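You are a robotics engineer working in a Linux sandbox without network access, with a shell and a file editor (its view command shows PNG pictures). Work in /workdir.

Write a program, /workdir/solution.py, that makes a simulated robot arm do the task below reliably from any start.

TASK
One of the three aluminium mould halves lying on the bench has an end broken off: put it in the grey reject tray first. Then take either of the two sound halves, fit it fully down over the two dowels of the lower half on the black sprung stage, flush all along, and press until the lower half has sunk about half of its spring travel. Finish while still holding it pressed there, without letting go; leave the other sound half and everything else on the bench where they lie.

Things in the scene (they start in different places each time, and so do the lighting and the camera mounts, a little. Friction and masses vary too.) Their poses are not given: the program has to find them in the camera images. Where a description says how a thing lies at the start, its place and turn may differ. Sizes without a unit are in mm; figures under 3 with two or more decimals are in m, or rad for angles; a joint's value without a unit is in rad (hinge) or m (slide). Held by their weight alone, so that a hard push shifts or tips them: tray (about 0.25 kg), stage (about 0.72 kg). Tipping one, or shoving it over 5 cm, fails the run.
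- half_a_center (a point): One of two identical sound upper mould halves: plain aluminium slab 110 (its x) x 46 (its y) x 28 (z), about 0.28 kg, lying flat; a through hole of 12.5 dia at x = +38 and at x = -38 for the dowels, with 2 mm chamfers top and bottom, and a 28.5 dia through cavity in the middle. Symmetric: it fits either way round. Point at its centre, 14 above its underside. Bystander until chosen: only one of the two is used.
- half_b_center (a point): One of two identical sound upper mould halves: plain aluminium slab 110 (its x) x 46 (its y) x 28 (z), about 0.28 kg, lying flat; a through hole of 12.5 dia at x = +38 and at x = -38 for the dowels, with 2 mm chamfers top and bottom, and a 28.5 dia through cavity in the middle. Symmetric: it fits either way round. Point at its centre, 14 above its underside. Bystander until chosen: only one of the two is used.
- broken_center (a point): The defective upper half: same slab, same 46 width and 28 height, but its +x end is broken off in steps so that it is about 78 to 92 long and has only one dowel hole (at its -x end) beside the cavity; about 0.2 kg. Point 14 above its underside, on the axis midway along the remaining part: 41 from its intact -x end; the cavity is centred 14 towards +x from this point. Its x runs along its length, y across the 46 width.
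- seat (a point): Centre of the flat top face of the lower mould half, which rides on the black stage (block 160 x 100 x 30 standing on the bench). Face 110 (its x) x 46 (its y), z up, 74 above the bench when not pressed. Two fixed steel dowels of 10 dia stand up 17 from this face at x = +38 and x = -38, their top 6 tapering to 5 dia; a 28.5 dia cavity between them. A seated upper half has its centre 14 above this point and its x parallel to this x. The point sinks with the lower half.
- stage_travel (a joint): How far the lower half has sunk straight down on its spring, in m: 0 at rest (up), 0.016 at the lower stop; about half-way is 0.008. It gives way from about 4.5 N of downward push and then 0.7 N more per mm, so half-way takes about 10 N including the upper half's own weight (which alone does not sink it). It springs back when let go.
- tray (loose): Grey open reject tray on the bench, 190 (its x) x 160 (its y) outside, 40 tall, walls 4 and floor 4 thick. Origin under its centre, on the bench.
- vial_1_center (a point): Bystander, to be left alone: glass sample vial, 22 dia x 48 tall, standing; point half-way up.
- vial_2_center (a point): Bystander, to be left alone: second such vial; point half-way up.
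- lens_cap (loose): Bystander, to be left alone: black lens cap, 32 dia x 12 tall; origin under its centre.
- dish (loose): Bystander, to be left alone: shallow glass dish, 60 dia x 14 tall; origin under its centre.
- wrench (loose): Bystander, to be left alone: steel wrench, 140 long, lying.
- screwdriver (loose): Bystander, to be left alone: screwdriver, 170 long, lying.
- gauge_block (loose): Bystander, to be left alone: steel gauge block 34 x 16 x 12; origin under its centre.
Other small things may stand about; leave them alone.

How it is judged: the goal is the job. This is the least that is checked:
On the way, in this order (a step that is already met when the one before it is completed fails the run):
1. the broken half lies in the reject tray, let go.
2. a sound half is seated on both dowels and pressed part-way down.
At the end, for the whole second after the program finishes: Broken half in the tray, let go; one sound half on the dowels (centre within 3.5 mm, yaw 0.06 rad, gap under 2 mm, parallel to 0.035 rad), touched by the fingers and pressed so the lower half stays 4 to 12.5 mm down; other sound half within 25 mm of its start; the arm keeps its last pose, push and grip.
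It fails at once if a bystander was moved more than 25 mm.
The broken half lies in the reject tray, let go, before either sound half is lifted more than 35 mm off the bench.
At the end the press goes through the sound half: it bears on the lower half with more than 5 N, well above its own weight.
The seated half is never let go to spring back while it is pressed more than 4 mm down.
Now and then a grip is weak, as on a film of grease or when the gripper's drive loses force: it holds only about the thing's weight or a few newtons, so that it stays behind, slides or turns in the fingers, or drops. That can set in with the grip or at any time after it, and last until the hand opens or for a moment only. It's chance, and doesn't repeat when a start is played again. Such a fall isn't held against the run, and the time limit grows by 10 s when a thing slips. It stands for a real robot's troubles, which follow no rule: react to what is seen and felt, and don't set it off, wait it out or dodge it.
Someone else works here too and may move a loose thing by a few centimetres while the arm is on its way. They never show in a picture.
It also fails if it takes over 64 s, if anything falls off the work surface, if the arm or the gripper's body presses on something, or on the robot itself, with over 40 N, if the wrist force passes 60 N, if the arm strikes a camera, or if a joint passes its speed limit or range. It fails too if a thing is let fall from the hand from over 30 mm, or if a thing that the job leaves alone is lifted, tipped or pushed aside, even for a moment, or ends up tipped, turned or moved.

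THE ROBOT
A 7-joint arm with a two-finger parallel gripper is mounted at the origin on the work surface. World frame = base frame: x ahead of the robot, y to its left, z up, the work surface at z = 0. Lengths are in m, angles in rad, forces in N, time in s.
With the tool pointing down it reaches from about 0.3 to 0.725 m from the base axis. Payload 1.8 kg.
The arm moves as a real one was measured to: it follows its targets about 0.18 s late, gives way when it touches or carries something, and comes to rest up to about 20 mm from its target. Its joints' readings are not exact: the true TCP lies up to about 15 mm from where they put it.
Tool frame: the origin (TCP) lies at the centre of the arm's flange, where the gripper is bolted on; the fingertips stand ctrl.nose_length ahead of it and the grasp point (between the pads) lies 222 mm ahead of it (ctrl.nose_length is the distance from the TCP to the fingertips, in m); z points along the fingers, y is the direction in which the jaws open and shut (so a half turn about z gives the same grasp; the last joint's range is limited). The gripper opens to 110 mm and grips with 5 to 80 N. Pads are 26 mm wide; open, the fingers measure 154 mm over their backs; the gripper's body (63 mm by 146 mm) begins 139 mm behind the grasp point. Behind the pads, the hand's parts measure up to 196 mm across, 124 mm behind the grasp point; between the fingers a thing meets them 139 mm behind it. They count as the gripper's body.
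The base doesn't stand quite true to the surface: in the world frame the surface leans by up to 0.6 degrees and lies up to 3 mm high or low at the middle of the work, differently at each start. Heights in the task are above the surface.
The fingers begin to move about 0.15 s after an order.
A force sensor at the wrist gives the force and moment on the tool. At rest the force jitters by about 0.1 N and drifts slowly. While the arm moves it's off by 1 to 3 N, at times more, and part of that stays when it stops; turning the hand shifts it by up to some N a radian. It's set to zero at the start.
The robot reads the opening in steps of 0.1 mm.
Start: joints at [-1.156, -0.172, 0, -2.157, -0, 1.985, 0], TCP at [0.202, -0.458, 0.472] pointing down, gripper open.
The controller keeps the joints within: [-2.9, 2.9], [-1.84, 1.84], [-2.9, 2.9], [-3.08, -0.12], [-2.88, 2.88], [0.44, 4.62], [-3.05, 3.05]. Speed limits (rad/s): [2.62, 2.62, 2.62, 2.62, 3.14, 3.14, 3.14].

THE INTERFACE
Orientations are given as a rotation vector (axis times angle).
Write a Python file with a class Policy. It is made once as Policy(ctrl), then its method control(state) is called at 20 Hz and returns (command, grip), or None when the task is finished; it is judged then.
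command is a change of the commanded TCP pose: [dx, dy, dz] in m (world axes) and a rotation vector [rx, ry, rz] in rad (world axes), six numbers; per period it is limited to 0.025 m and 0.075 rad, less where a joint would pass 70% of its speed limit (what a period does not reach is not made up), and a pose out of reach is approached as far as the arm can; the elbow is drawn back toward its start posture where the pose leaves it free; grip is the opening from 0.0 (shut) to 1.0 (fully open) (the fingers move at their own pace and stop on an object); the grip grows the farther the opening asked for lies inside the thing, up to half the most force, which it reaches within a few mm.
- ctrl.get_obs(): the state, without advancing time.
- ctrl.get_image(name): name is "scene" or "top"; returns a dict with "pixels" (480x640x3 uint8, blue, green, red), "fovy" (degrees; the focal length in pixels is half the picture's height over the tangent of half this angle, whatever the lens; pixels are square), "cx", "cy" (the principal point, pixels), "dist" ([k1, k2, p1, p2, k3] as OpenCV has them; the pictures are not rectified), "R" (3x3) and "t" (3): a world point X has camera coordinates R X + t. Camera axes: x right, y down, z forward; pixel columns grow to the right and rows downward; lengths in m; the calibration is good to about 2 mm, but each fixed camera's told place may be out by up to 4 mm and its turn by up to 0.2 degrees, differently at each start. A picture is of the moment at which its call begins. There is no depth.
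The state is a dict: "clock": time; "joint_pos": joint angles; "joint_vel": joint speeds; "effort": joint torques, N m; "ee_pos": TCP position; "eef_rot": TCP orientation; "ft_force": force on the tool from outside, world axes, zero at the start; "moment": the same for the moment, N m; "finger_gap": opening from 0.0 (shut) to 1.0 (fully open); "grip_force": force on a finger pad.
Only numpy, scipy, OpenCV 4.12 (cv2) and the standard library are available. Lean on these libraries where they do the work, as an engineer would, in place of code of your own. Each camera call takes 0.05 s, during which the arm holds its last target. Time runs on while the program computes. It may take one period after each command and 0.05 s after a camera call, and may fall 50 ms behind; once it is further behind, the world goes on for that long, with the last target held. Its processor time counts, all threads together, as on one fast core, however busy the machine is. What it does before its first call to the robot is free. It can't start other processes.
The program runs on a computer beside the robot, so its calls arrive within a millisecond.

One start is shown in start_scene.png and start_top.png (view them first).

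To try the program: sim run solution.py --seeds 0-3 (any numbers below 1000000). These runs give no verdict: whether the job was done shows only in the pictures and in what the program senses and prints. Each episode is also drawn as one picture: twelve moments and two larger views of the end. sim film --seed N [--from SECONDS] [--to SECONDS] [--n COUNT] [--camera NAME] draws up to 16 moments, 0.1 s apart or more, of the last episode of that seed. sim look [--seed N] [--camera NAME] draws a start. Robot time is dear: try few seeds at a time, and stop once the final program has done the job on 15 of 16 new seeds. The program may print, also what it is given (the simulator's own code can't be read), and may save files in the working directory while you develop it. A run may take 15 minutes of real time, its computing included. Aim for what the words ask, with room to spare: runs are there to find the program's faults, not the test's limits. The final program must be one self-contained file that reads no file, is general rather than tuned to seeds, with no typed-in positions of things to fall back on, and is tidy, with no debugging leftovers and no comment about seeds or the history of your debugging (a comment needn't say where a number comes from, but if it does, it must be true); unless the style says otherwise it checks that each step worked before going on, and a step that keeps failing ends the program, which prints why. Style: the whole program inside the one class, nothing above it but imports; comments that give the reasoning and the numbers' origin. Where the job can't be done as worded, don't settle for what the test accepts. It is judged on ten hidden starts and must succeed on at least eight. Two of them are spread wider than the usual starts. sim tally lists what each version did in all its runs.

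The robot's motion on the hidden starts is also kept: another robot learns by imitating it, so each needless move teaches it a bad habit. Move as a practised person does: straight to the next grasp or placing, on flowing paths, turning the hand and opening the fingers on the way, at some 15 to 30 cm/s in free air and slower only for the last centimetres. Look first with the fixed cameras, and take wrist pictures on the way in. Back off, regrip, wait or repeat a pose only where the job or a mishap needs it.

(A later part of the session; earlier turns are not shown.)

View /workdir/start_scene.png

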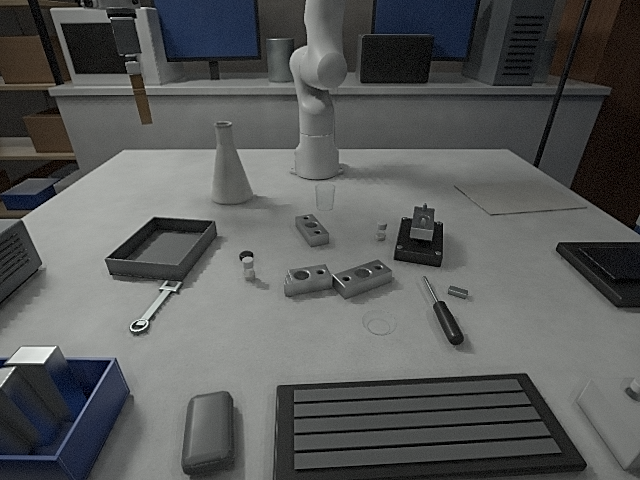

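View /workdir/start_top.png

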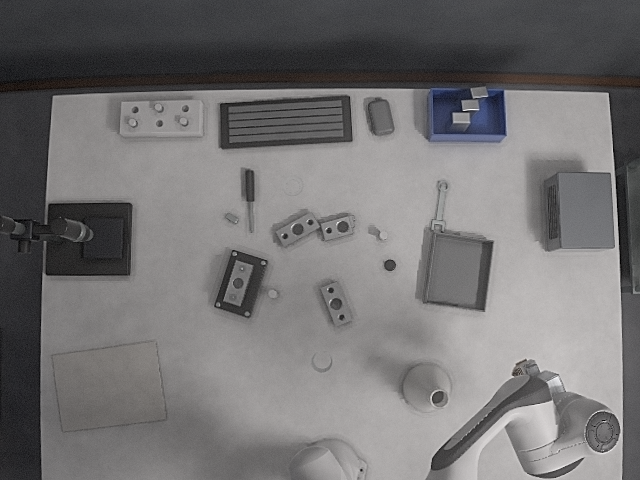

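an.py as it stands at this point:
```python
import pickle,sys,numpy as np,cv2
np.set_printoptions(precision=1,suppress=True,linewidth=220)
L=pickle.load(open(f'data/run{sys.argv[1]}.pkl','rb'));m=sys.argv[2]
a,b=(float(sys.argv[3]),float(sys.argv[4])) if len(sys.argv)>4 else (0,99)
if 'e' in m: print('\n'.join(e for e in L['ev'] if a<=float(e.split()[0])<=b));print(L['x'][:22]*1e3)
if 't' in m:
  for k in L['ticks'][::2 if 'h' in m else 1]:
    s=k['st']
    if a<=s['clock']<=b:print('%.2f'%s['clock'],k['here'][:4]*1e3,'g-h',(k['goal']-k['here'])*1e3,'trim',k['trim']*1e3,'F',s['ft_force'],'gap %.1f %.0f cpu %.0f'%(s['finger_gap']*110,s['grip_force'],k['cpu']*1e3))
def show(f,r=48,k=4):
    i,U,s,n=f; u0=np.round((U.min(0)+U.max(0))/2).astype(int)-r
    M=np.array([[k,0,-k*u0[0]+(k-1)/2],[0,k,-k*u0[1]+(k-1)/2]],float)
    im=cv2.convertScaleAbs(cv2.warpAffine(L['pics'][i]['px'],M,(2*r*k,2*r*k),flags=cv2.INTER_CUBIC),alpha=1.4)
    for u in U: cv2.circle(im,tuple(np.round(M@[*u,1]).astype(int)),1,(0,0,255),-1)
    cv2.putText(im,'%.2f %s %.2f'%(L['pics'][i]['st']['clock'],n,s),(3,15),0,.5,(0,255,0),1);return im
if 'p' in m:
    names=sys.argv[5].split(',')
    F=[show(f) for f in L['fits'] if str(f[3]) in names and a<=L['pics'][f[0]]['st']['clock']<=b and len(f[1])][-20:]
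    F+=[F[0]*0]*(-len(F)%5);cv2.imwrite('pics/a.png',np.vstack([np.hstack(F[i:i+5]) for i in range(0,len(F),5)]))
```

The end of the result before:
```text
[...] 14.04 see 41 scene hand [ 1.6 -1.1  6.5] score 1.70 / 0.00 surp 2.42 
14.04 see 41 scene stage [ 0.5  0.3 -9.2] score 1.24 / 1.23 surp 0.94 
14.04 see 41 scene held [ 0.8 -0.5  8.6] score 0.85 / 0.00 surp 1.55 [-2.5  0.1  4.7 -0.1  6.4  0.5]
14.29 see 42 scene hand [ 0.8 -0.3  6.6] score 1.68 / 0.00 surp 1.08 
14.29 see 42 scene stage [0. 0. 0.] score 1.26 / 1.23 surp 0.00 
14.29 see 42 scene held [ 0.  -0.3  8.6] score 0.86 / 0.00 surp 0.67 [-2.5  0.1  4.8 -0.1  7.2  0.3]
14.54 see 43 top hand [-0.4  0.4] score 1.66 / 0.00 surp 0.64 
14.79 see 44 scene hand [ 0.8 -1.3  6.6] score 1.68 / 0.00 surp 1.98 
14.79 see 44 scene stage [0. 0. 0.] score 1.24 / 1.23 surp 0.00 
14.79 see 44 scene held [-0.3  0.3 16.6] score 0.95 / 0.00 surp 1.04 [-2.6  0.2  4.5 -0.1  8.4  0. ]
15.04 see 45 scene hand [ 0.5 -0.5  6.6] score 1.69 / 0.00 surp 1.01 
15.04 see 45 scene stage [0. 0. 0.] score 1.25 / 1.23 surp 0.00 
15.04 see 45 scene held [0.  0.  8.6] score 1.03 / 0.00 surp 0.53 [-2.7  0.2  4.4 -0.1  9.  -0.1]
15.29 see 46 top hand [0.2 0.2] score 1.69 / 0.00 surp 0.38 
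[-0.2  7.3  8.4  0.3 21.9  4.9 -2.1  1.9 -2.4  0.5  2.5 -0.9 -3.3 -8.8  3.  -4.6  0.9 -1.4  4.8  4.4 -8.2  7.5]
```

```bash
cd /workdir; sed -i 's/def show(f,r=48,k=4)/def show(f,r=64 if "hand" in sys.argv[-1] else 48,k=3 if "hand" in sys.argv[-1] else 4)/' an.py; python3 an.py 2 p 0 7.0 hand; python3 an.py 2 th 0 15.5
```

View /workdir/pics/a.png

View /workdir/pics/film_18_2.png

```text
0.52 [  497.5 -1153.    228.7 -1150.9] g-h [ 125.7 1024.2 -149.5 1603.4   -4.2    3.2] trim [ 0.1 -0.4  0.1 -0.6 -0.4 -0.3] F [-0.1 -0.2 -0.1] gap 109.9 0 cpu 613
0.62 [  497.5 -1153.    228.7 -1150.9] g-h [ 125.7 1024.1 -149.5 1603.4   -4.3    3.1] trim [ 0.2 -0.7  0.2 -1.2 -0.8 -0.5] F [-0.1  0.   0. ] gap 109.9 0 cpu 1
0.72 [  497.4 -1153.    228.7 -1150.8] g-h [ 125.8 1024.2 -149.5 1603.3   -4.3    3.1] trim [ 0.3 -1.1  0.3 -1.9 -1.3 -0.9] F [-0.  -0.   0.1] gap 100.9 0 cpu 1
0.82 [  496.9 -1153.    226.9 -1150.9] g-h [ 126.3 1024.2 -147.7 1603.3   -4.6    2.3] trim [ 0.6 -1.5  0.6 -2.6 -2.  -1.4] F [0.2 0.2 2. ] gap 69.9 0 cpu 4
0.92 [  497.8 -1151.6   219.4 -1149.4] g-h [ 125.4 1022.8 -140.2 1601.9   -3.     5.9] trim [ 0.8 -1.3  0.6 -2.3 -2.6 -1.5] F [-0.4 -1.3  1.6] gap 62.9 0 cpu 2
1.02 [  499.9 -1144.2   203.1 -1140.4] g-h [ 123.3 1015.4 -123.9 1592.9   -1.3   10.4] trim [ 1.  -0.3  0.  -0.2 -2.7 -0.6] F [-0.3 -0.4  2.5] gap 62.1 0 cpu 4
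1.17 [  499.6 -1113.2   148.6 -1121.3] g-h [ 123.1  985.1  -69.4 1565.9   10.9  -11.2] trim [ 0.8  1.2 -0.7  3.8 -2.9  1.8] F [-1.3 -1.1  0.9] gap 62.0 0 cpu 52
1.27 [  500.1 -1089.3   120.3 -1089.4] g-h [ 122.7  961.2  -41.1 1534.     7.2  -16.2] trim [ 0.9  1.8 -0.9  6.8 -3.5  2.7] F [-2.7 -1.3 -1.1] gap 62.0 0 cpu 1
1.42 [  504.8 -1041.1    88.5 -1010.4] g-h [ 118.1  913.2   -9.3 1451.5    6.3  -18.1] trim [ 1.6  0.8 -0.2 10.8 -3.2  0.3] F [ 0.9 -2.  -4.7] gap 62.0 0 cpu 53
1.52 [  507.9 -1003.2    75.4  -959. ] g-h [ 115.   875.3    3.8 1400.1    6.1  -18.6] trim [ 2.3 -1.   0.9 14.  -2.  -2.9] F [ 1.5  0.3 -2.8] gap 62.0 0 cpu 2
1.67 [ 513.1 -944.1   72.5 -859.4] g-h [ 107.6  815.1    6.7 1300.8    1.9  -16.4] trim [ 4.  -3.6  2.6 16.8 -0.7 -7.8] F [-1.8  0.5 -1.9] gap 62.0 0 cpu 23
1.77 [ 520.7 -900.9   76.1 -795.9] g-h [  99.9  771.9    3.1 1237.3    4.9   -6.4] trim [ 5.1 -5.4  3.5 18.2  0.6 -9.7] F [ 0.8 -1.1 -1. ] gap 62.0 0 cpu 3
1.92 [ 534.1 -833.8   81.8 -677. ] g-h [  86.5  705.1   -2.7 1114.9   10.1   11. ] trim [ 6.  -8.   3.2 18.9  4.5 -7.3] F [-1.9 -1.4  2.4] gap 62.0 0 cpu 45
2.02 [ 542.1 -785.    83.3 -605.7] g-h [  78.5  656.3   -4.1 1043.6   13.4   16.2] trim [ 6.  -9.7  2.3 19.5  7.8 -4.2] F [-1.3  1.5  0.1] gap 62.0 0 cpu 2
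2.12 [ 547.6 -737.9   82.7 -521.4] g-h [ 73.  609.1  -3.5 959.4  10.6  15.5] trim [  5.8 -10.7   1.4  20.3  11.   -1. ] F [-0.3  0.5 -1. ] gap 62.0 0 cpu 1
2.27 [ 556.6 -657.5   80.7 -395. ] g-h [ 63.9 528.9  -1.5 829.6   5.4   8.9] trim [  5.5 -12.7   0.6  19.3  14.7   2. ] F [ 2.7  0.2 -0.4] gap 62.0 0 cpu 3
2.37 [ 562.2 -609.3   79.1 -321. ] g-h [ 58.3 480.8   0.1 755.6   2.4   4.8] trim [  5.3 -13.5   0.4  20.1  16.5   2.9] F [-1.3  0.6  0.3] gap 62.0 0 cpu 1
2.52 [ 572.4 -528.3   78.7 -193.1] g-h [ 49.1 399.    0.5 627.5  -1.5  -1. ] trim [  5.2 -13.8   0.7  19.6  17.5   2.7] F [1.1 0.1 1.1] gap 62.0 0 cpu 2
2.62 [ 578.3 -480.6   78.2 -120.7] g-h [ 43.2 351.4   1.  555.1  -3.1  -3. ] trim [  5.1 -13.7   1.   20.7  17.9   2. ] F [-0.3  0.6  0.3] gap 62.0 0 cpu 4
2.77 [ 584.5 -405.7   83.3    2.1] g-h [ 37.5 281.1  -4.1 427.3  -5.8   0.2] trim [  4.9 -13.8   1.4  20.1  17.8   0.5] F [ 0.8  3.1 -2.1] gap 62.0 0 cpu 3
2.87 [ 590.1 -362.6   83.1   66.4] g-h [ 32.  238.1  -4.  363.   -5.8  -0.1] trim [  4.8 -13.9   1.6  21.1  17.7  -0.8] F [-1.1  0.7  0.4] gap 62.0 0 cpu 6
3.09 [ 602.6 -275.5   80.4  193.8] g-h [ 37.  140.2  -1.2 235.6  -4.8  -2.6] trim [  4.9 -14.1   1.5  23.2  17.   -2.7] F [ 1.5  3.  -0. ] gap 62.0 0 cpu 3
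3.19 [ 605.6 -254.7   79.2  236.4] g-h [ 34.1 119.4 -16.3 193.   -5.9  -2.3] trim [  5.3 -12.3   1.6  27.5  16.5  -3.8] F [-1.3 -1.5  0. ] gap 62.0 0 cpu 3
3.34 [ 615.  -208.2   79.7  319.7] g-h [ 24.   71.3 -16.8 109.9  -5.8  -0.8] trim [ 5.6 -9.7  1.7 29.6 15.2 -4.6] F [ 1.4 -0.3  1.4] gap 62.0 0 cpu 24
3.44 [ 623.2 -176.8   80.1  360.7] g-h [ 15.8  39.8 -17.2  68.9  -4.7  -1. ] trim [ 5.6 -8.4  1.7 29.5 14.6 -5.1] F [-0.3  1.9  1.4] gap 62.0 0 cpu 4
3.59 [ 635.2 -138.8   82.8  406. ] g-h [  3.7   2.9 -73.8  27.1   4.3 -12.6] trim [ 6.3 -9.7  1.4 27.8 14.4 -6.2] F [0.9 0.6 1. ] gap 62.0 0 cpu 57
3.69 [ 638.9 -128.8   78.6  422.4] g-h [  0.1  -7.2 -69.5  10.7   2.8 -15.9] trim [  6.5 -11.    1.3  26.6  14.3  -7.6] F [0.4 0.7 0.9] gap 62.0 0 cpu 2
3.84 [ 637.8 -130.8   69.5  432.8] g-h [  1.2  -5.1 -60.5   0.1  -9.1 -12.8] trim [  6.9 -11.5   1.4  25.2  11.  -10. ] F [-0.5  0.7  1.2] gap 62.0 0 cpu 46
3.94 [ 635.8 -136.7   62.7  433.6] g-h [  3.2   0.8 -53.7  -0.7 -18.  -10.8] trim [  7.6 -11.1   1.6  24.3   7.7 -11.7] F [0.7 0.9 0.4] gap 62.0 0 cpu 6
4.09 [ 637.8 -142.6   52.2  432.4] g-h [  0.7   6.2 -43.2   0.6 -16.9  -6.2] trim [  8.2  -9.    1.7  23.6   2.7 -13.6] F [ 0.5 -0.7  0.2] gap 62.0 0 cpu 28
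4.19 [ 639.7 -142.6   43.3  433.3] g-h [ -1.2   6.1 -34.2  -0.3 -14.7  -4.8] trim [  8.1  -7.5   1.5  23.2  -0.6 -14.6] F [-0.6  0.7  0.9] gap 62.0 0 cpu 0
4.29 [ 641.9 -140.9   33.4  436. ] g-h [ -3.4   4.5 -24.4  -3.  -11.1  -3.6] trim [  7.6  -6.4   1.   22.2  -3.4 -15.5] F [ 0.5  0.8 -0.1] gap 62.0 0 cpu 1
4.39 [ 643.3 -138.8   22.6  438.1] g-h [ -4.7   2.4 -13.6  -5.   -8.   -3.1] trim [  6.7  -5.9   0.7  20.8  -5.3 -16.3] F [-1.  -0.2 -0.3] gap 62.0 0 cpu 1
4.49 [ 643.3 -137.5   13.1  439.9] g-h [-4.8  1.1 -4.1 -6.8 -6.6 -1.8] trim [  5.6  -5.7   0.7  18.9  -6.8 -17. ] F [-0.9  1.3  0. ] gap 62.0 0 cpu 4
4.59 [ 642.6 -137.6    7.3  441.2] g-h [-4.1  1.2  1.7 -8.2 -6.2  0.9] trim [  4.7  -5.7   1.1  16.7  -8.2 -17.2] F [-0.1  0.4 -0.6] gap 62.0 0 cpu 1
4.69 [ 642.3 -138.5    5.4  442.3] g-h [-3.7  2.   3.6 -9.2 -5.4  4.7] trim [  3.9  -5.5   1.9  14.3  -9.4 -16.6] F [-0.1 -0.   0.5] gap 62.0 0 cpu 3
4.79 [ 642.8 -139.2    5.1  442.9] g-h [-4.2  2.7 79.  -9.8 -4.1  8. ] trim [  3.4  -5.3   2.3  13.1  -9.8 -15.8] F [-0.2  1.5  0.6] gap 43.7 40 cpu 11
4.89 [ 643.1 -139.9    5.1  443.9] g-h [ -4.6   3.5  78.9 -10.8  -3.6  11.3] trim [  2.4  -4.7   3.2  10.6 -10.6 -13.6] F [-0.1  0.3  0.5] gap 43.7 40 cpu 2
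4.99 [ 643.3 -140.1    5.3  443.8] g-h [ -4.7   3.7  78.8 -10.7  -3.2  13.5] trim [  1.3  -4.    4.    8.1 -11.3 -10.8] F [ 0.1  0.4 -1.9] gap 43.7 40 cpu 0
5.09 [ 643.1 -140.3    6.2  439.7] g-h [-4.6  3.9 77.8 -6.7 -2.6 13.1] trim [  0.3  -3.2   4.8   6.3 -12.   -7.9] F [ 0.1  0.  -4.1] gap 43.7 40 cpu 0
5.24 [ 648.1 -140.4   18.8  428.2] g-h [ -36.3 -285.3   65.3  160.4   15.7   11.1] trim [ -1.4  -2.2   6.4   6.5 -10.1  -4.5] F [ 0.2  0.5 -4. ] gap 43.7 40 cpu 2
5.34 [ 648.2 -140.5   34.1  427.1] g-h [ -36.3 -285.1   49.9  161.5   19.     9.5] trim [-2.5 -1.4  7.5  7.4 -7.5 -2.5] F [ 0.2  0.7 -4.2] gap 43.7 40 cpu 2
5.49 [ 644.4 -149.1   64.5  441.1] g-h [ -32.  -275.4   19.5  147.6   17.3    9.2] trim [-4.1  0.4  9.2  7.8 -3.9  0.1] F [-1.1  1.4 -1.7] gap 43.7 40 cpu 4
5.59 [ 642.2 -164.8   81.   454.2] g-h [ -29.8 -259.7    3.   134.5   18.7   10.6] trim [-5.   0.7  9.8  8.  -1.3  2.5] F [-0.7  4.3 -0.1] gap 43.7 40 cpu 2
5.74 [ 636.8 -217.8   90.   485.4] g-h [ -24.1 -207.    -6.   103.3   17.6    8.8] trim [-6.5  0.2  8.1  6.6  2.3  6.1] F [ 1.4 -0.5 -0.6] gap 43.7 40 cpu 2
5.84 [ 631.5 -264.4   88.1  502.6] g-h [ -18.7 -160.4   -4.    86.1   10.5    7.2] trim [-7.4  0.3  7.1  6.9  3.5  8.2] F [ 0.2  1.1 -0.6] gap 43.7 40 cpu 3
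5.99 [ 621.2 -342.8   82.4  540.4] g-h [ -8.6 -81.9 -27.2  48.3  -2.5  -0.7] trim [-7.6  2.5  7.4  7.7  0.4  9.3] F [-0.7 -1.2 -3.6] gap 43.7 40 cpu 4
6.09 [ 615.7 -386.8   79.8  554.5] g-h [ -3.1 -37.9 -24.6  34.1 -10.3  -3.5] trim [-7.2  4.3  8.4 10.  -2.9  9.1] F [-2.2 -2.  -2.5] gap 43.7 40 cpu 4
6.24 [ 609.7 -427.9   79.   572.8] g-h [  3.1   3.3 -23.9  15.8 -15.1  -5.6] trim [-5.9  6.9 10.  13.6 -7.8  7.4] F [-1.7 -2.3 -2.5] gap 43.7 40 cpu 0
6.34 [ 607.5 -434.5   78.1  578.8] g-h [  5.3  10.  -23.    9.8 -15.8  -5.3] trim [ -4.8   8.7  10.7  15.9 -11.1   6. ] F [-0.8 -0.5 -1.9] gap 43.7 40 cpu 2
6.49 [ 606.2 -427.5   72.7  586.7] g-h [  6.6   3.  -17.6   1.9 -10.8  -3.5] trim [ -3.1  10.2  10.1  17.1 -15.8   4.5] F [ 0.2  0.2 -2. ] gap 43.7 40 cpu 4
6.59 [ 604.8 -422.1   68.4  592. ] g-h [  7.9  -2.4 -13.2  -3.4  -8.6  -2.8] trim [ -2.    9.8   9.1  16.5 -18.1   3.7] F [-0.2  0.2 -2.5] gap 43.7 40 cpu 2
6.74 [ 604.9 -418.5   62.   596.4] g-h [ 8.  -5.9 -6.8 -7.8 -3.4 -1.9] trim [ -0.4   7.7   7.4  14.  -19.9   2.7] F [ 0.8  0.6 -3. ] gap 43.7 40 cpu 6
6.84 [ 605.3 -418.3   59.2  596.4] g-h [ 7.6 -6.  -4.1 -7.8 -2.4 -2. ] trim [  0.7   6.1   6.4  12.3 -20.7   2.2] F [ 0.5  0.4 -2.2] gap 43.7 40 cpu 2
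6.99 [ 606.3 -419.2   57.1  593.3] g-h [ 6.5 -5.6 -2.  -4.7 -1.8 -0.1] trim [  2.4   4.1   5.7  10.  -21.3   1.5] F [-0.2 -0.  -2.1] gap 43.7 40 cpu 3
7.09 [ 606.7 -420.7   56.5  591.8] g-h [ 6.1 -4.1 -1.4 -3.2 -1.1  0.5] trim [  3.5   3.1   5.4   8.8 -21.3   1.2] F [-0.2  0.2 -2.4] gap 43.7 40 cpu 0
7.24 [ 607.1 -423.1   55.9  588.8] g-h [  5.7  -1.7 -38.7  -0.2  -0.4   0.8] trim [  5.1   2.4   5.1   8.3 -21.1   1. ] F [-0.3 -0.1 -2. ] gap 43.7 40 cpu 5
7.34 [ 607.3 -424.2   55.5  587.1] g-h [  5.5  -0.6 -38.4   1.5   0.    0.7] trim [  6.2   2.3   5.    8.4 -20.9   0.9] F [-1.1  0.4 -2.5] gap 43.7 40 cpu 2
7.44 [ 607.5 -425.1   55.   585.4] g-h [  5.3   0.3 -37.8   3.2   0.5   0.5] trim [  7.3   2.3   5.    9.  -20.8   0.9] F [-0.3  0.1 -1.9] gap 43.7 40 cpu 0
7.54 [ 608.1 -425.6   53.1  584.6] g-h [  4.7   0.8 -36.    4.    1.7   0.7] trim [  8.4   2.4   5.2   9.8 -20.5   1. ] F [-0.4  0.4 -1.6] gap 43.7 40 cpu 0
7.64 [ 609.4 -425.8   47.7  584.3] g-h [  3.4   1.  -30.6   4.3   3.3   1.2] trim [  9.2   2.6   5.2  10.7 -19.9   1.1] F [ 0.2 -0.1 -1.1] gap 43.7 40 cpu 0
7.74 [ 610.7 -425.4   38.2  584.4] g-h [  2.1   0.6 -23.6   4.2   4.2   0.9] trim [  9.7   2.6   4.8  11.4 -18.9   1.3] F [-0.1 -0.1 -2.4] gap 43.7 40 cpu 3
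7.84 [ 611.2 -424.8   26.5  584.8] g-h [  1.6  -0.  -14.3   3.8   3.   -0.5] trim [ 10.    2.5   4.5  12.1 -18.1   1.1] F [-1.4 -1.7 -3.5] gap 43.7 40 cpu 0
7.94 [ 610.8 -424.5   15.8  585.4] g-h [ 2.  -0.4 -6.2  3.2  0.2 -2.3] trim [ 10.4   2.3   4.6  12.5 -17.8   0.5] F [-0.8 -0.  -3.3] gap 43.7 40 cpu 0
8.04 [ 610.4 -424.3    9.5  585.9] g-h [ 2.4 -0.5  0.   2.7 -2.1 -3.3] trim [ 10.9   2.    5.4  12.8 -18.1  -0.4] F [-5.1  3.5 13.8] gap 43.7 40 cpu 1
8.14 [ 611.7 -424.5   10.1  586.7] g-h [ 1.1 -0.3 -0.6  1.9  0.1 -1.6] trim [ 11.2   1.8   5.7  13.1 -18.1  -0.9] F [-0.1  0.3 -1.8] gap 43.7 40 cpu 1
8.24 [ 611.9 -424.6   10.1  587.5] g-h [ 0.9 -0.2 -0.6  1.   0.  -1. ] trim [ 11.4   1.7   5.5  13.2 -18.   -1.3] F [-0.8  0.7 -0.2] gap 52.4 0 cpu 3
8.34 [ 613.7 -424.8   11.3  588. ] g-h [-0.9  0.  74.2  0.6  2.6  0.8] trim [ 11.3   1.6   5.2  13.3 -17.6  -1.3] F [-0.3  0.4  0.3] gap 60.9 0 cpu 1
8.44 [ 615.2 -425.    12.4  588.5] g-h [-2.4  0.2 73.1  0.1  4.8  2.4] trim [ 10.8   1.6   4.6  13.3 -16.6  -0.9] F [ 0.5 -0.4 -0. ] gap 61.8 0 cpu 3
8.54 [ 616.4 -425.2   13.2  588.9] g-h [-3.6  0.3 72.3 -0.3  6.4  3.6] trim [ 10.1   1.7   3.8  13.2 -15.3  -0.2] F [ 0.2  0.5 -0.4] gap 62.0 0 cpu 0
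8.69 [ 621.2 -425.5   19.1  589.4] g-h [-13.5 528.   66.4 133.1  10.9  10.8] trim [  8.5   1.8   3.7  13.1 -11.4   1.9] F [ 0.3 -0.3 -1.7] gap 62.0 0 cpu 34
8.79 [ 622.3 -425.    29.3  589.4] g-h [-14.6 527.5  56.2 133.   10.4   9.9] trim [ 7.4  1.8  4.7 13.  -8.6  3.5] F [ 0.1 -0.  -0.2] gap 62.0 0 cpu 4
8.94 [ 622.6 -422.4   55.9  591. ] g-h [-14.7 524.9  29.6 131.4   5.7   8.5] trim [ 5.7  1.7  6.4 12.9 -5.6  5.5] F [-1.  -0.4 -0.4] gap 62.0 0 cpu 62
9.04 [ 622.8 -414.7   75.2  596.7] g-h [-14.9 517.2  10.3 125.7   7.6   8.8] trim [ 4.6  1.9  7.3 12.3 -3.5  7. ] F [-0.4 -1.2  1.9] gap 62.0 0 cpu 2
9.19 [ 621.  -386.1   90.4  619.8] g-h [-13.1 488.6  -4.9 102.6   9.7   7. ] trim [3.  2.7 6.3 7.1 0.7 9.1] F [ 0.5 -0.1 -0. ] gap 62.0 0 cpu 18
9.29 [ 619.7 -355.7   91.6  634. ] g-h [-11.9 458.2  -6.1  88.4   7.8   4.4] trim [1.9 3.2 5.2 2.7 3.4 9.9] F [ 0.4 -0.5 -0. ] gap 62.0 0 cpu 2
9.44 [ 617.8 -294.2   90.2  644.6] g-h [-10.  396.3  -4.7  77.8   3.3  -1.6] trim [ 0.2  2.5  3.6 -3.9  6.4  9.1] F [ 1.8 -0.2  0.5] gap 62.0 0 cpu 35
9.54 [ 617.  -245.6   89.5  653. ] g-h [ -9.2 347.7  -4.   69.4   1.8  -5.8] trim [-0.9  0.9  2.6 -8.3  8.1  7.6] F [ 1.5  0.  -1.6] gap 62.0 0 cpu 0
9.69 [ 615.1 -171.1   87.9  663. ] g-h [ -7.2 273.2  -2.4  59.5  -1.6 -11.9] trim [ -2.4  -1.8   1.7 -13.7   9.8   3.4] F [ 1.7 -1.4 -0.5] gap 62.0 0 cpu 47
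9.79 [ 613.3 -119.6   86.6  671.2] g-h [ -5.5 221.8  -1.1  51.2  -5.1 -15.7] trim [ -3.2  -3.5   1.3 -16.1  10.2   0.1] F [-0.1 -0.4 -0.3] gap 62.0 0 cpu 4
9.94 [610.9 -48.7  84.7 681.9] g-h [ -3.2 150.5   0.8  40.7 -10.9 -20.1] trim [ -3.8  -6.2   1.4 -17.4   8.9  -4.8] F [-0.2 -1.2 -1. ] gap 62.0 0 cpu 19
10.04 [609.6  -5.5  83.7 691. ] g-h [ -1.8 107.2 -18.5  31.5 -14.3 -19.4] trim [ -3.9  -7.9   1.8 -17.5   7.   -8.1] F [-0.2  2.1  1.2] gap 62.0 0 cpu 1
10.19 [608.7  47.4  82.9 704.3] g-h [ -0.8  53.8 -17.7  18.2 -17.4 -15.5] trim [ -3.9 -10.6   2.6 -17.    2.7 -13.1] F [-1.1 -0.1 -0.1] gap 62.0 0 cpu 59
10.29 [607.9  73.9  82.3 711.9] g-h [ -0.   27.3 -17.1  10.6 -19.2 -12.5] trim [ -3.7 -12.3   3.4 -16.6  -0.6 -16. ] F [ 0.5  0.3 -0.3] gap 62.0 0 cpu 4
10.44 [607.3  95.4  79.9 719.3] g-h [  0.6   5.2 -69.3   3.3 -18.   -6.4] trim [ -3.3 -13.1   4.4 -15.9  -5.6 -18.7] F [-0.   1.   0.3] gap 62.0 0 cpu 45
10.54 [606.6 100.2  76.9 721.4] g-h [  1.4   0.4 -66.4   1.1 -15.4  -4. ] trim [ -3.  -12.9   4.7 -15.6  -8.8 -19.8] F [-0.3  1.  -0.1] gap 62.0 0 cpu 3
10.69 [605.7  97.6  71.3 721.4] g-h [  2.3   2.7 -60.7   1.2  -9.   -1.7] trim [ -2.2 -12.    4.5 -15.3 -12.  -20.8] F [0.8 1.4 0.5] gap 62.0 0 cpu 28
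10.79 [604.5  94.5  67.  720.1] g-h [  3.6   5.8 -56.4   2.5  -5.5  -0.2] trim [ -1.5 -10.9   4.1 -14.9 -13.3 -21.1] F [-0.4 -0.3  0.2] gap 62.0 0 cpu 4
10.94 [604.   93.   58.  720.1] g-h [  4.1   6.9 -47.4   2.4   0.9   1.8] trim [ -0.1  -8.5   2.6 -14.2 -13.5 -20.9] F [-0.5 -0.4  1. ] gap 62.0 0 cpu 59
11.04 [603.6  94.1  48.8 720.1] g-h [  4.4   5.8 -38.2   2.4   2.1   2.4] trim [  0.9  -7.2   1.5 -13.8 -13.1 -20.6] F [-0.3  0.4  0.8] gap 62.0 0 cpu 4
11.14 [604.1  95.9  37.8 720.3] g-h [  4.    4.  -27.2   2.3   2.7   2.7] trim [  1.8  -6.2   0.4 -13.5 -12.6 -20.3] F [-0.8  0.6 -0.3] gap 62.0 0 cpu 4
11.24 [604.5  97.9  25.6 720.5] g-h [  3.6   2.  -15.    2.    1.5   2.2] trim [  2.6  -5.8  -0.3 -13.3 -12.1 -20. ] F [-0.4 -0.3  0.4] gap 62.0 0 cpu 4
11.34 [604.5  99.2  14.9 721. ] g-h [ 3.6  0.7 -4.3  1.6 -0.7  1.6] trim [  3.4  -5.7  -0.4 -13.3 -12.2 -19.9] F [-0.7  0.3 -1.2] gap 62.0 0 cpu 2
11.44 [604.1  99.5   8.  721.3] g-h [ 4.   0.4  2.6  1.3 -2.9  2. ] trim [  4.2  -5.7   0.2 -13.3 -12.7 -19.7] F [-0.  -0.  -0.7] gap 62.0 0 cpu 2
11.54 [603.8  99.    5.8 721.4] g-h [ 4.2  0.9  4.8  1.1 -3.7  3.3] trim [  5.1  -5.7   1.2 -13.3 -13.5 -19.2] F [-0.  -0.1 -0.5] gap 62.0 0 cpu 0
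11.64 [604.4  98.1   6.  721.7] g-h [  3.7   1.8 125.2   0.9  -2.3   4.9] trim [  5.5  -5.5   1.7 -13.3 -13.8 -18.7] F [ 0.7 -0.6 -0.3] gap 43.7 40 cpu 6
11.74 [604.5  97.9   6.1 722.2] g-h [  3.5   2.  125.2   0.3  -1.9   6.2] trim [  6.3  -5.2   2.7 -13.3 -14.2 -17.5] F [-0.8  0.2 -0.2] gap 43.7 40 cpu 2
11.84 [604.7  97.7   6.1 722.7] g-h [  3.4   2.2 125.1  -0.1  -1.6   7.4] trim [  7.   -4.7   3.6 -13.4 -14.6 -16. ] F [-0.1  0.1 -2.6] gap 43.7 40 cpu 0
11.94 [606.2  97.5   7.2 723. ] g-h [  1.9   2.4 124.1  -0.4   1.1   8.2] trim [  7.5  -4.2   4.6 -13.5 -14.6 -14.3] F [-0.2 -0.1 -3.3] gap 43.7 40 cpu 2
12.09 [612.2  95.7  18.6 725.8] g-h [  -47.7   635.3   112.7 -1016.7    20.2    13.9] trim [  6.7  -3.1   6.3 -13.4 -12.  -11.2] F [-0.7  0.9 -4.2] gap 43.7 40 cpu 6
12.19 [614.7  94.4  35.1 724.7] g-h [  -50.2   636.6    96.1 -1015.6    20.8    16.5] trim [  5.6  -2.    7.4 -13.1  -9.9  -8.4] F [ 1.2 -1.  -4.6] gap 43.7 40 cpu 2
12.34 [615.4  99.3  75.3 716.3] g-h [  -50.9   631.8    55.9 -1007.3    16.     14.7] trim [  4.   -0.1   9.  -11.8  -8.1  -3.9] F [ 0.7 -0.3 -1.7] gap 43.7 40 cpu 2
12.44 [614.9 110.1 102.1 698.9] g-h [ -50.5  621.    29.1 -989.9   18.4   12. ] trim [  2.9   1.5  10.1 -11.8  -6.   -1.2] F [ 1.7 -1.5 -1.2] gap 43.7 40 cpu 2
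12.59 [610.5 145.1 129.  641.5] g-h [ -46.1  586.7    2.2 -931.7   14.8    8.8] trim [  1.2   3.3  10.1 -10.7  -1.5   2. ] F [-0.7 -1.3 -2. ] gap 43.7 40 cpu 4
12.69 [608.3 176.9 135.8 597.6] g-h [ -43.9  554.9   -4.6 -887.8   13.7    7.4] trim [  0.1   4.    9.2 -11.5   1.8   3.8] F [ 0.  -2.  -0.4] gap 43.7 40 cpu 4
12.84 [605.  240.2 134.1 501.3] g-h [ -40.5  492.    -2.8 -791.3    5.4    6.6] trim [ -1.5   3.3   7.7 -11.    5.1   5.7] F [ 1.1  3.8 -2.1] gap 43.7 40 cpu 4
12.94 [601.4 284.3 130.9 440.8] g-h [ -36.9  447.9    0.4 -730.8   -2.5    6.2] trim [ -2.6   2.4   7.5 -13.    5.6   6.7] F [ 0.3  0.1 -2. ] gap 43.7 40 cpu 4
13.09 [594.4 357.5 126.3 321.1] g-h [ -30.   374.5    4.9 -611.1  -14.8    8.4] trim [ -4.    0.9   8.8 -14.4   2.1   8.5] F [ 0.5  1.9 -3.4] gap 43.7 40 cpu 5
13.19 [589.6 405.4 125.6 253.2] g-h [ -25.3  326.6    5.6 -543.2  -19.8    9.5] trim [ -4.6   0.2   9.9 -18.2  -1.2  10. ] F [ 2.  -1.7 -4.3] gap 43.7 40 cpu 3
13.34 [583.2 479.5 127.5 124.7] g-h [ -19.4  251.     3.7 -408.8  -20.    10.9] trim [ -4.8   0.   11.3 -21.5  -6.2  12.8] F [-0.1  1.5 -4.8] gap 43.7 40 cpu 5
13.44 [578.9 526.2 129.7  55.6] g-h [ -15.1  204.2    1.5 -339.7  -17.2   10.3] trim [ -4.7   0.1  11.8 -25.8  -9.5  14.6] F [ 0.2  1.2 -3.9] gap 43.7 40 cpu 3
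13.59 [572.8 592.6 132.3 -56.5] g-h [  -9.1  137.3  -23.8 -226.1   -9.9   10. ] trim [ -4.3   0.8  11.6 -30.1 -12.5  17. ] F [-2.5 -0.2 -4.2] gap 43.7 40 cpu 3
13.69 [ 569.   629.6  133.1 -113.5] g-h [  -5.3  100.3  -24.6 -169.2   -6.7    9.1] trim [ -3.8   1.5  11.2 -34.3 -13.7  18.4] F [ 0.3 -0.  -2.8] gap 43.7 40 cpu 5
13.84 [ 564.3  676.4  132.6 -195.9] g-h [ -0.6  53.4 -24.1 -86.7  -1.8   8.2] trim [ -2.8   3.   10.7 -37.6 -14.2  20.2] F [-0.8 -0.1 -2.9] gap 43.7 40 cpu 4
13.94 [ 562.   698.   130.8 -231.8] g-h [  1.7  31.9 -22.4 -50.9   0.1   7.1] trim [ -2.    4.3  10.5 -40.2 -14.1  21.3] F [-0.2  1.3 -2.2] gap 43.7 40 cpu 6
14.09 [ 560.8  716.3  124.5 -270.3] g-h [  3.2  12.2 -16.  -15.6   4.7   3.6] trim [ -0.8   6.8  10.1 -42.5 -13.   22.2] F [ 0.7  0.4 -2.9] gap 43.7 40 cpu 0
14.19 [ 558.9  720.6  119.8 -280.6] g-h [  5.    7.8 -11.4  -5.3   5.3   2.8] trim [  0.2   8.6   9.6 -43.5 -12.   22.6] F [-0.4  0.4 -2.3] gap 43.7 40 cpu 3
14.34 [ 557.2  720.9  114.2 -288.6] g-h [ 6.8  7.4 -5.7  2.9  6.   2. ] trim [  1.9  11.2   8.3 -42.5 -10.3  23.1] F [ 0.2  0.6 -4.1] gap 43.7 40 cpu 4
14.44 [ 557.1  720.6  112.1 -290.9] g-h [ 6.9  7.6 -3.6  5.2  5.   1.8] trim [  3.   13.    7.5 -41.2  -9.4  23.3] F [ 0.3 -0.1 -2.5] gap 43.7 40 cpu 5
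14.59 [ 557.6  722.   110.3 -291.8] g-h [ 6.4  6.2 -1.9  6.   4.2  0.8] trim [  4.6  15.2   6.8 -39.3  -8.3  23.4] F [-0.   0.6 -2.6] gap 43.7 40 cpu 5
14.69 [ 557.8  723.7  109.4 -291.1] g-h [ 6.2  4.5 -1.   5.4  3.7  0.5] trim [  5.7  16.3   6.5 -38.2  -7.6  23.4] F [ 0.4  0.2 -2.7] gap 43.7 40 cpu 5
14.84 [ 558.1  726.3  108.4 -290.6] g-h [5.8 2.  0.  5.1 4.  0.2] trim [  7.4  17.1   6.5 -36.8  -6.7  23.4] F [-0.1  0.  -3.3] gap 43.7 40 cpu 4
14.94 [ 558.1  727.5  107.8 -289.8] g-h [5.8 0.8 0.6 4.3 3.7 0.3] trim [  8.5  17.3   6.6 -36.1  -6.1  23.3] F [-0.2 -0.1 -3.1] gap 43.7 40 cpu 3
15.09 [ 558.5  728.3  107.3 -290.1] g-h [5.3 0.  1.1 4.8 3.8 0.6] trim [ 10.1  17.2   7.  -34.9  -5.4  23.4] F [-0.8  0.5 -2.9] gap 43.7 40 cpu 3
15.19 [ 559.4  728.4  107.3 -290.5] g-h [ 4.4 -0.1  1.1  5.2  4.   0.1] trim [ 11.2  17.2   7.3 -34.   -4.8  23.4] F [-0.4  0.4 -3.3] gap 43.7 40 cpu 2
15.34 [ 561.7  728.3  107.7 -291.6] g-h [ 2.1  0.   0.7  6.3  5.2 -1.7] trim [ 12.1  17.1   7.6 -32.2  -3.4  22.9] F [ 0.1  0.5 -2.6] gap 43.7 40 cpu 3
15.44 [ 563.2  728.3  107.8 -292.1] g-h [ 0.7  0.   0.6  6.7  5.8 -2.7] trim [ 12.3  17.1   7.7 -30.7  -2.2  22.4] F [ 0.3  0.3 -2.5] gap 43.7 40 cpu 4
```

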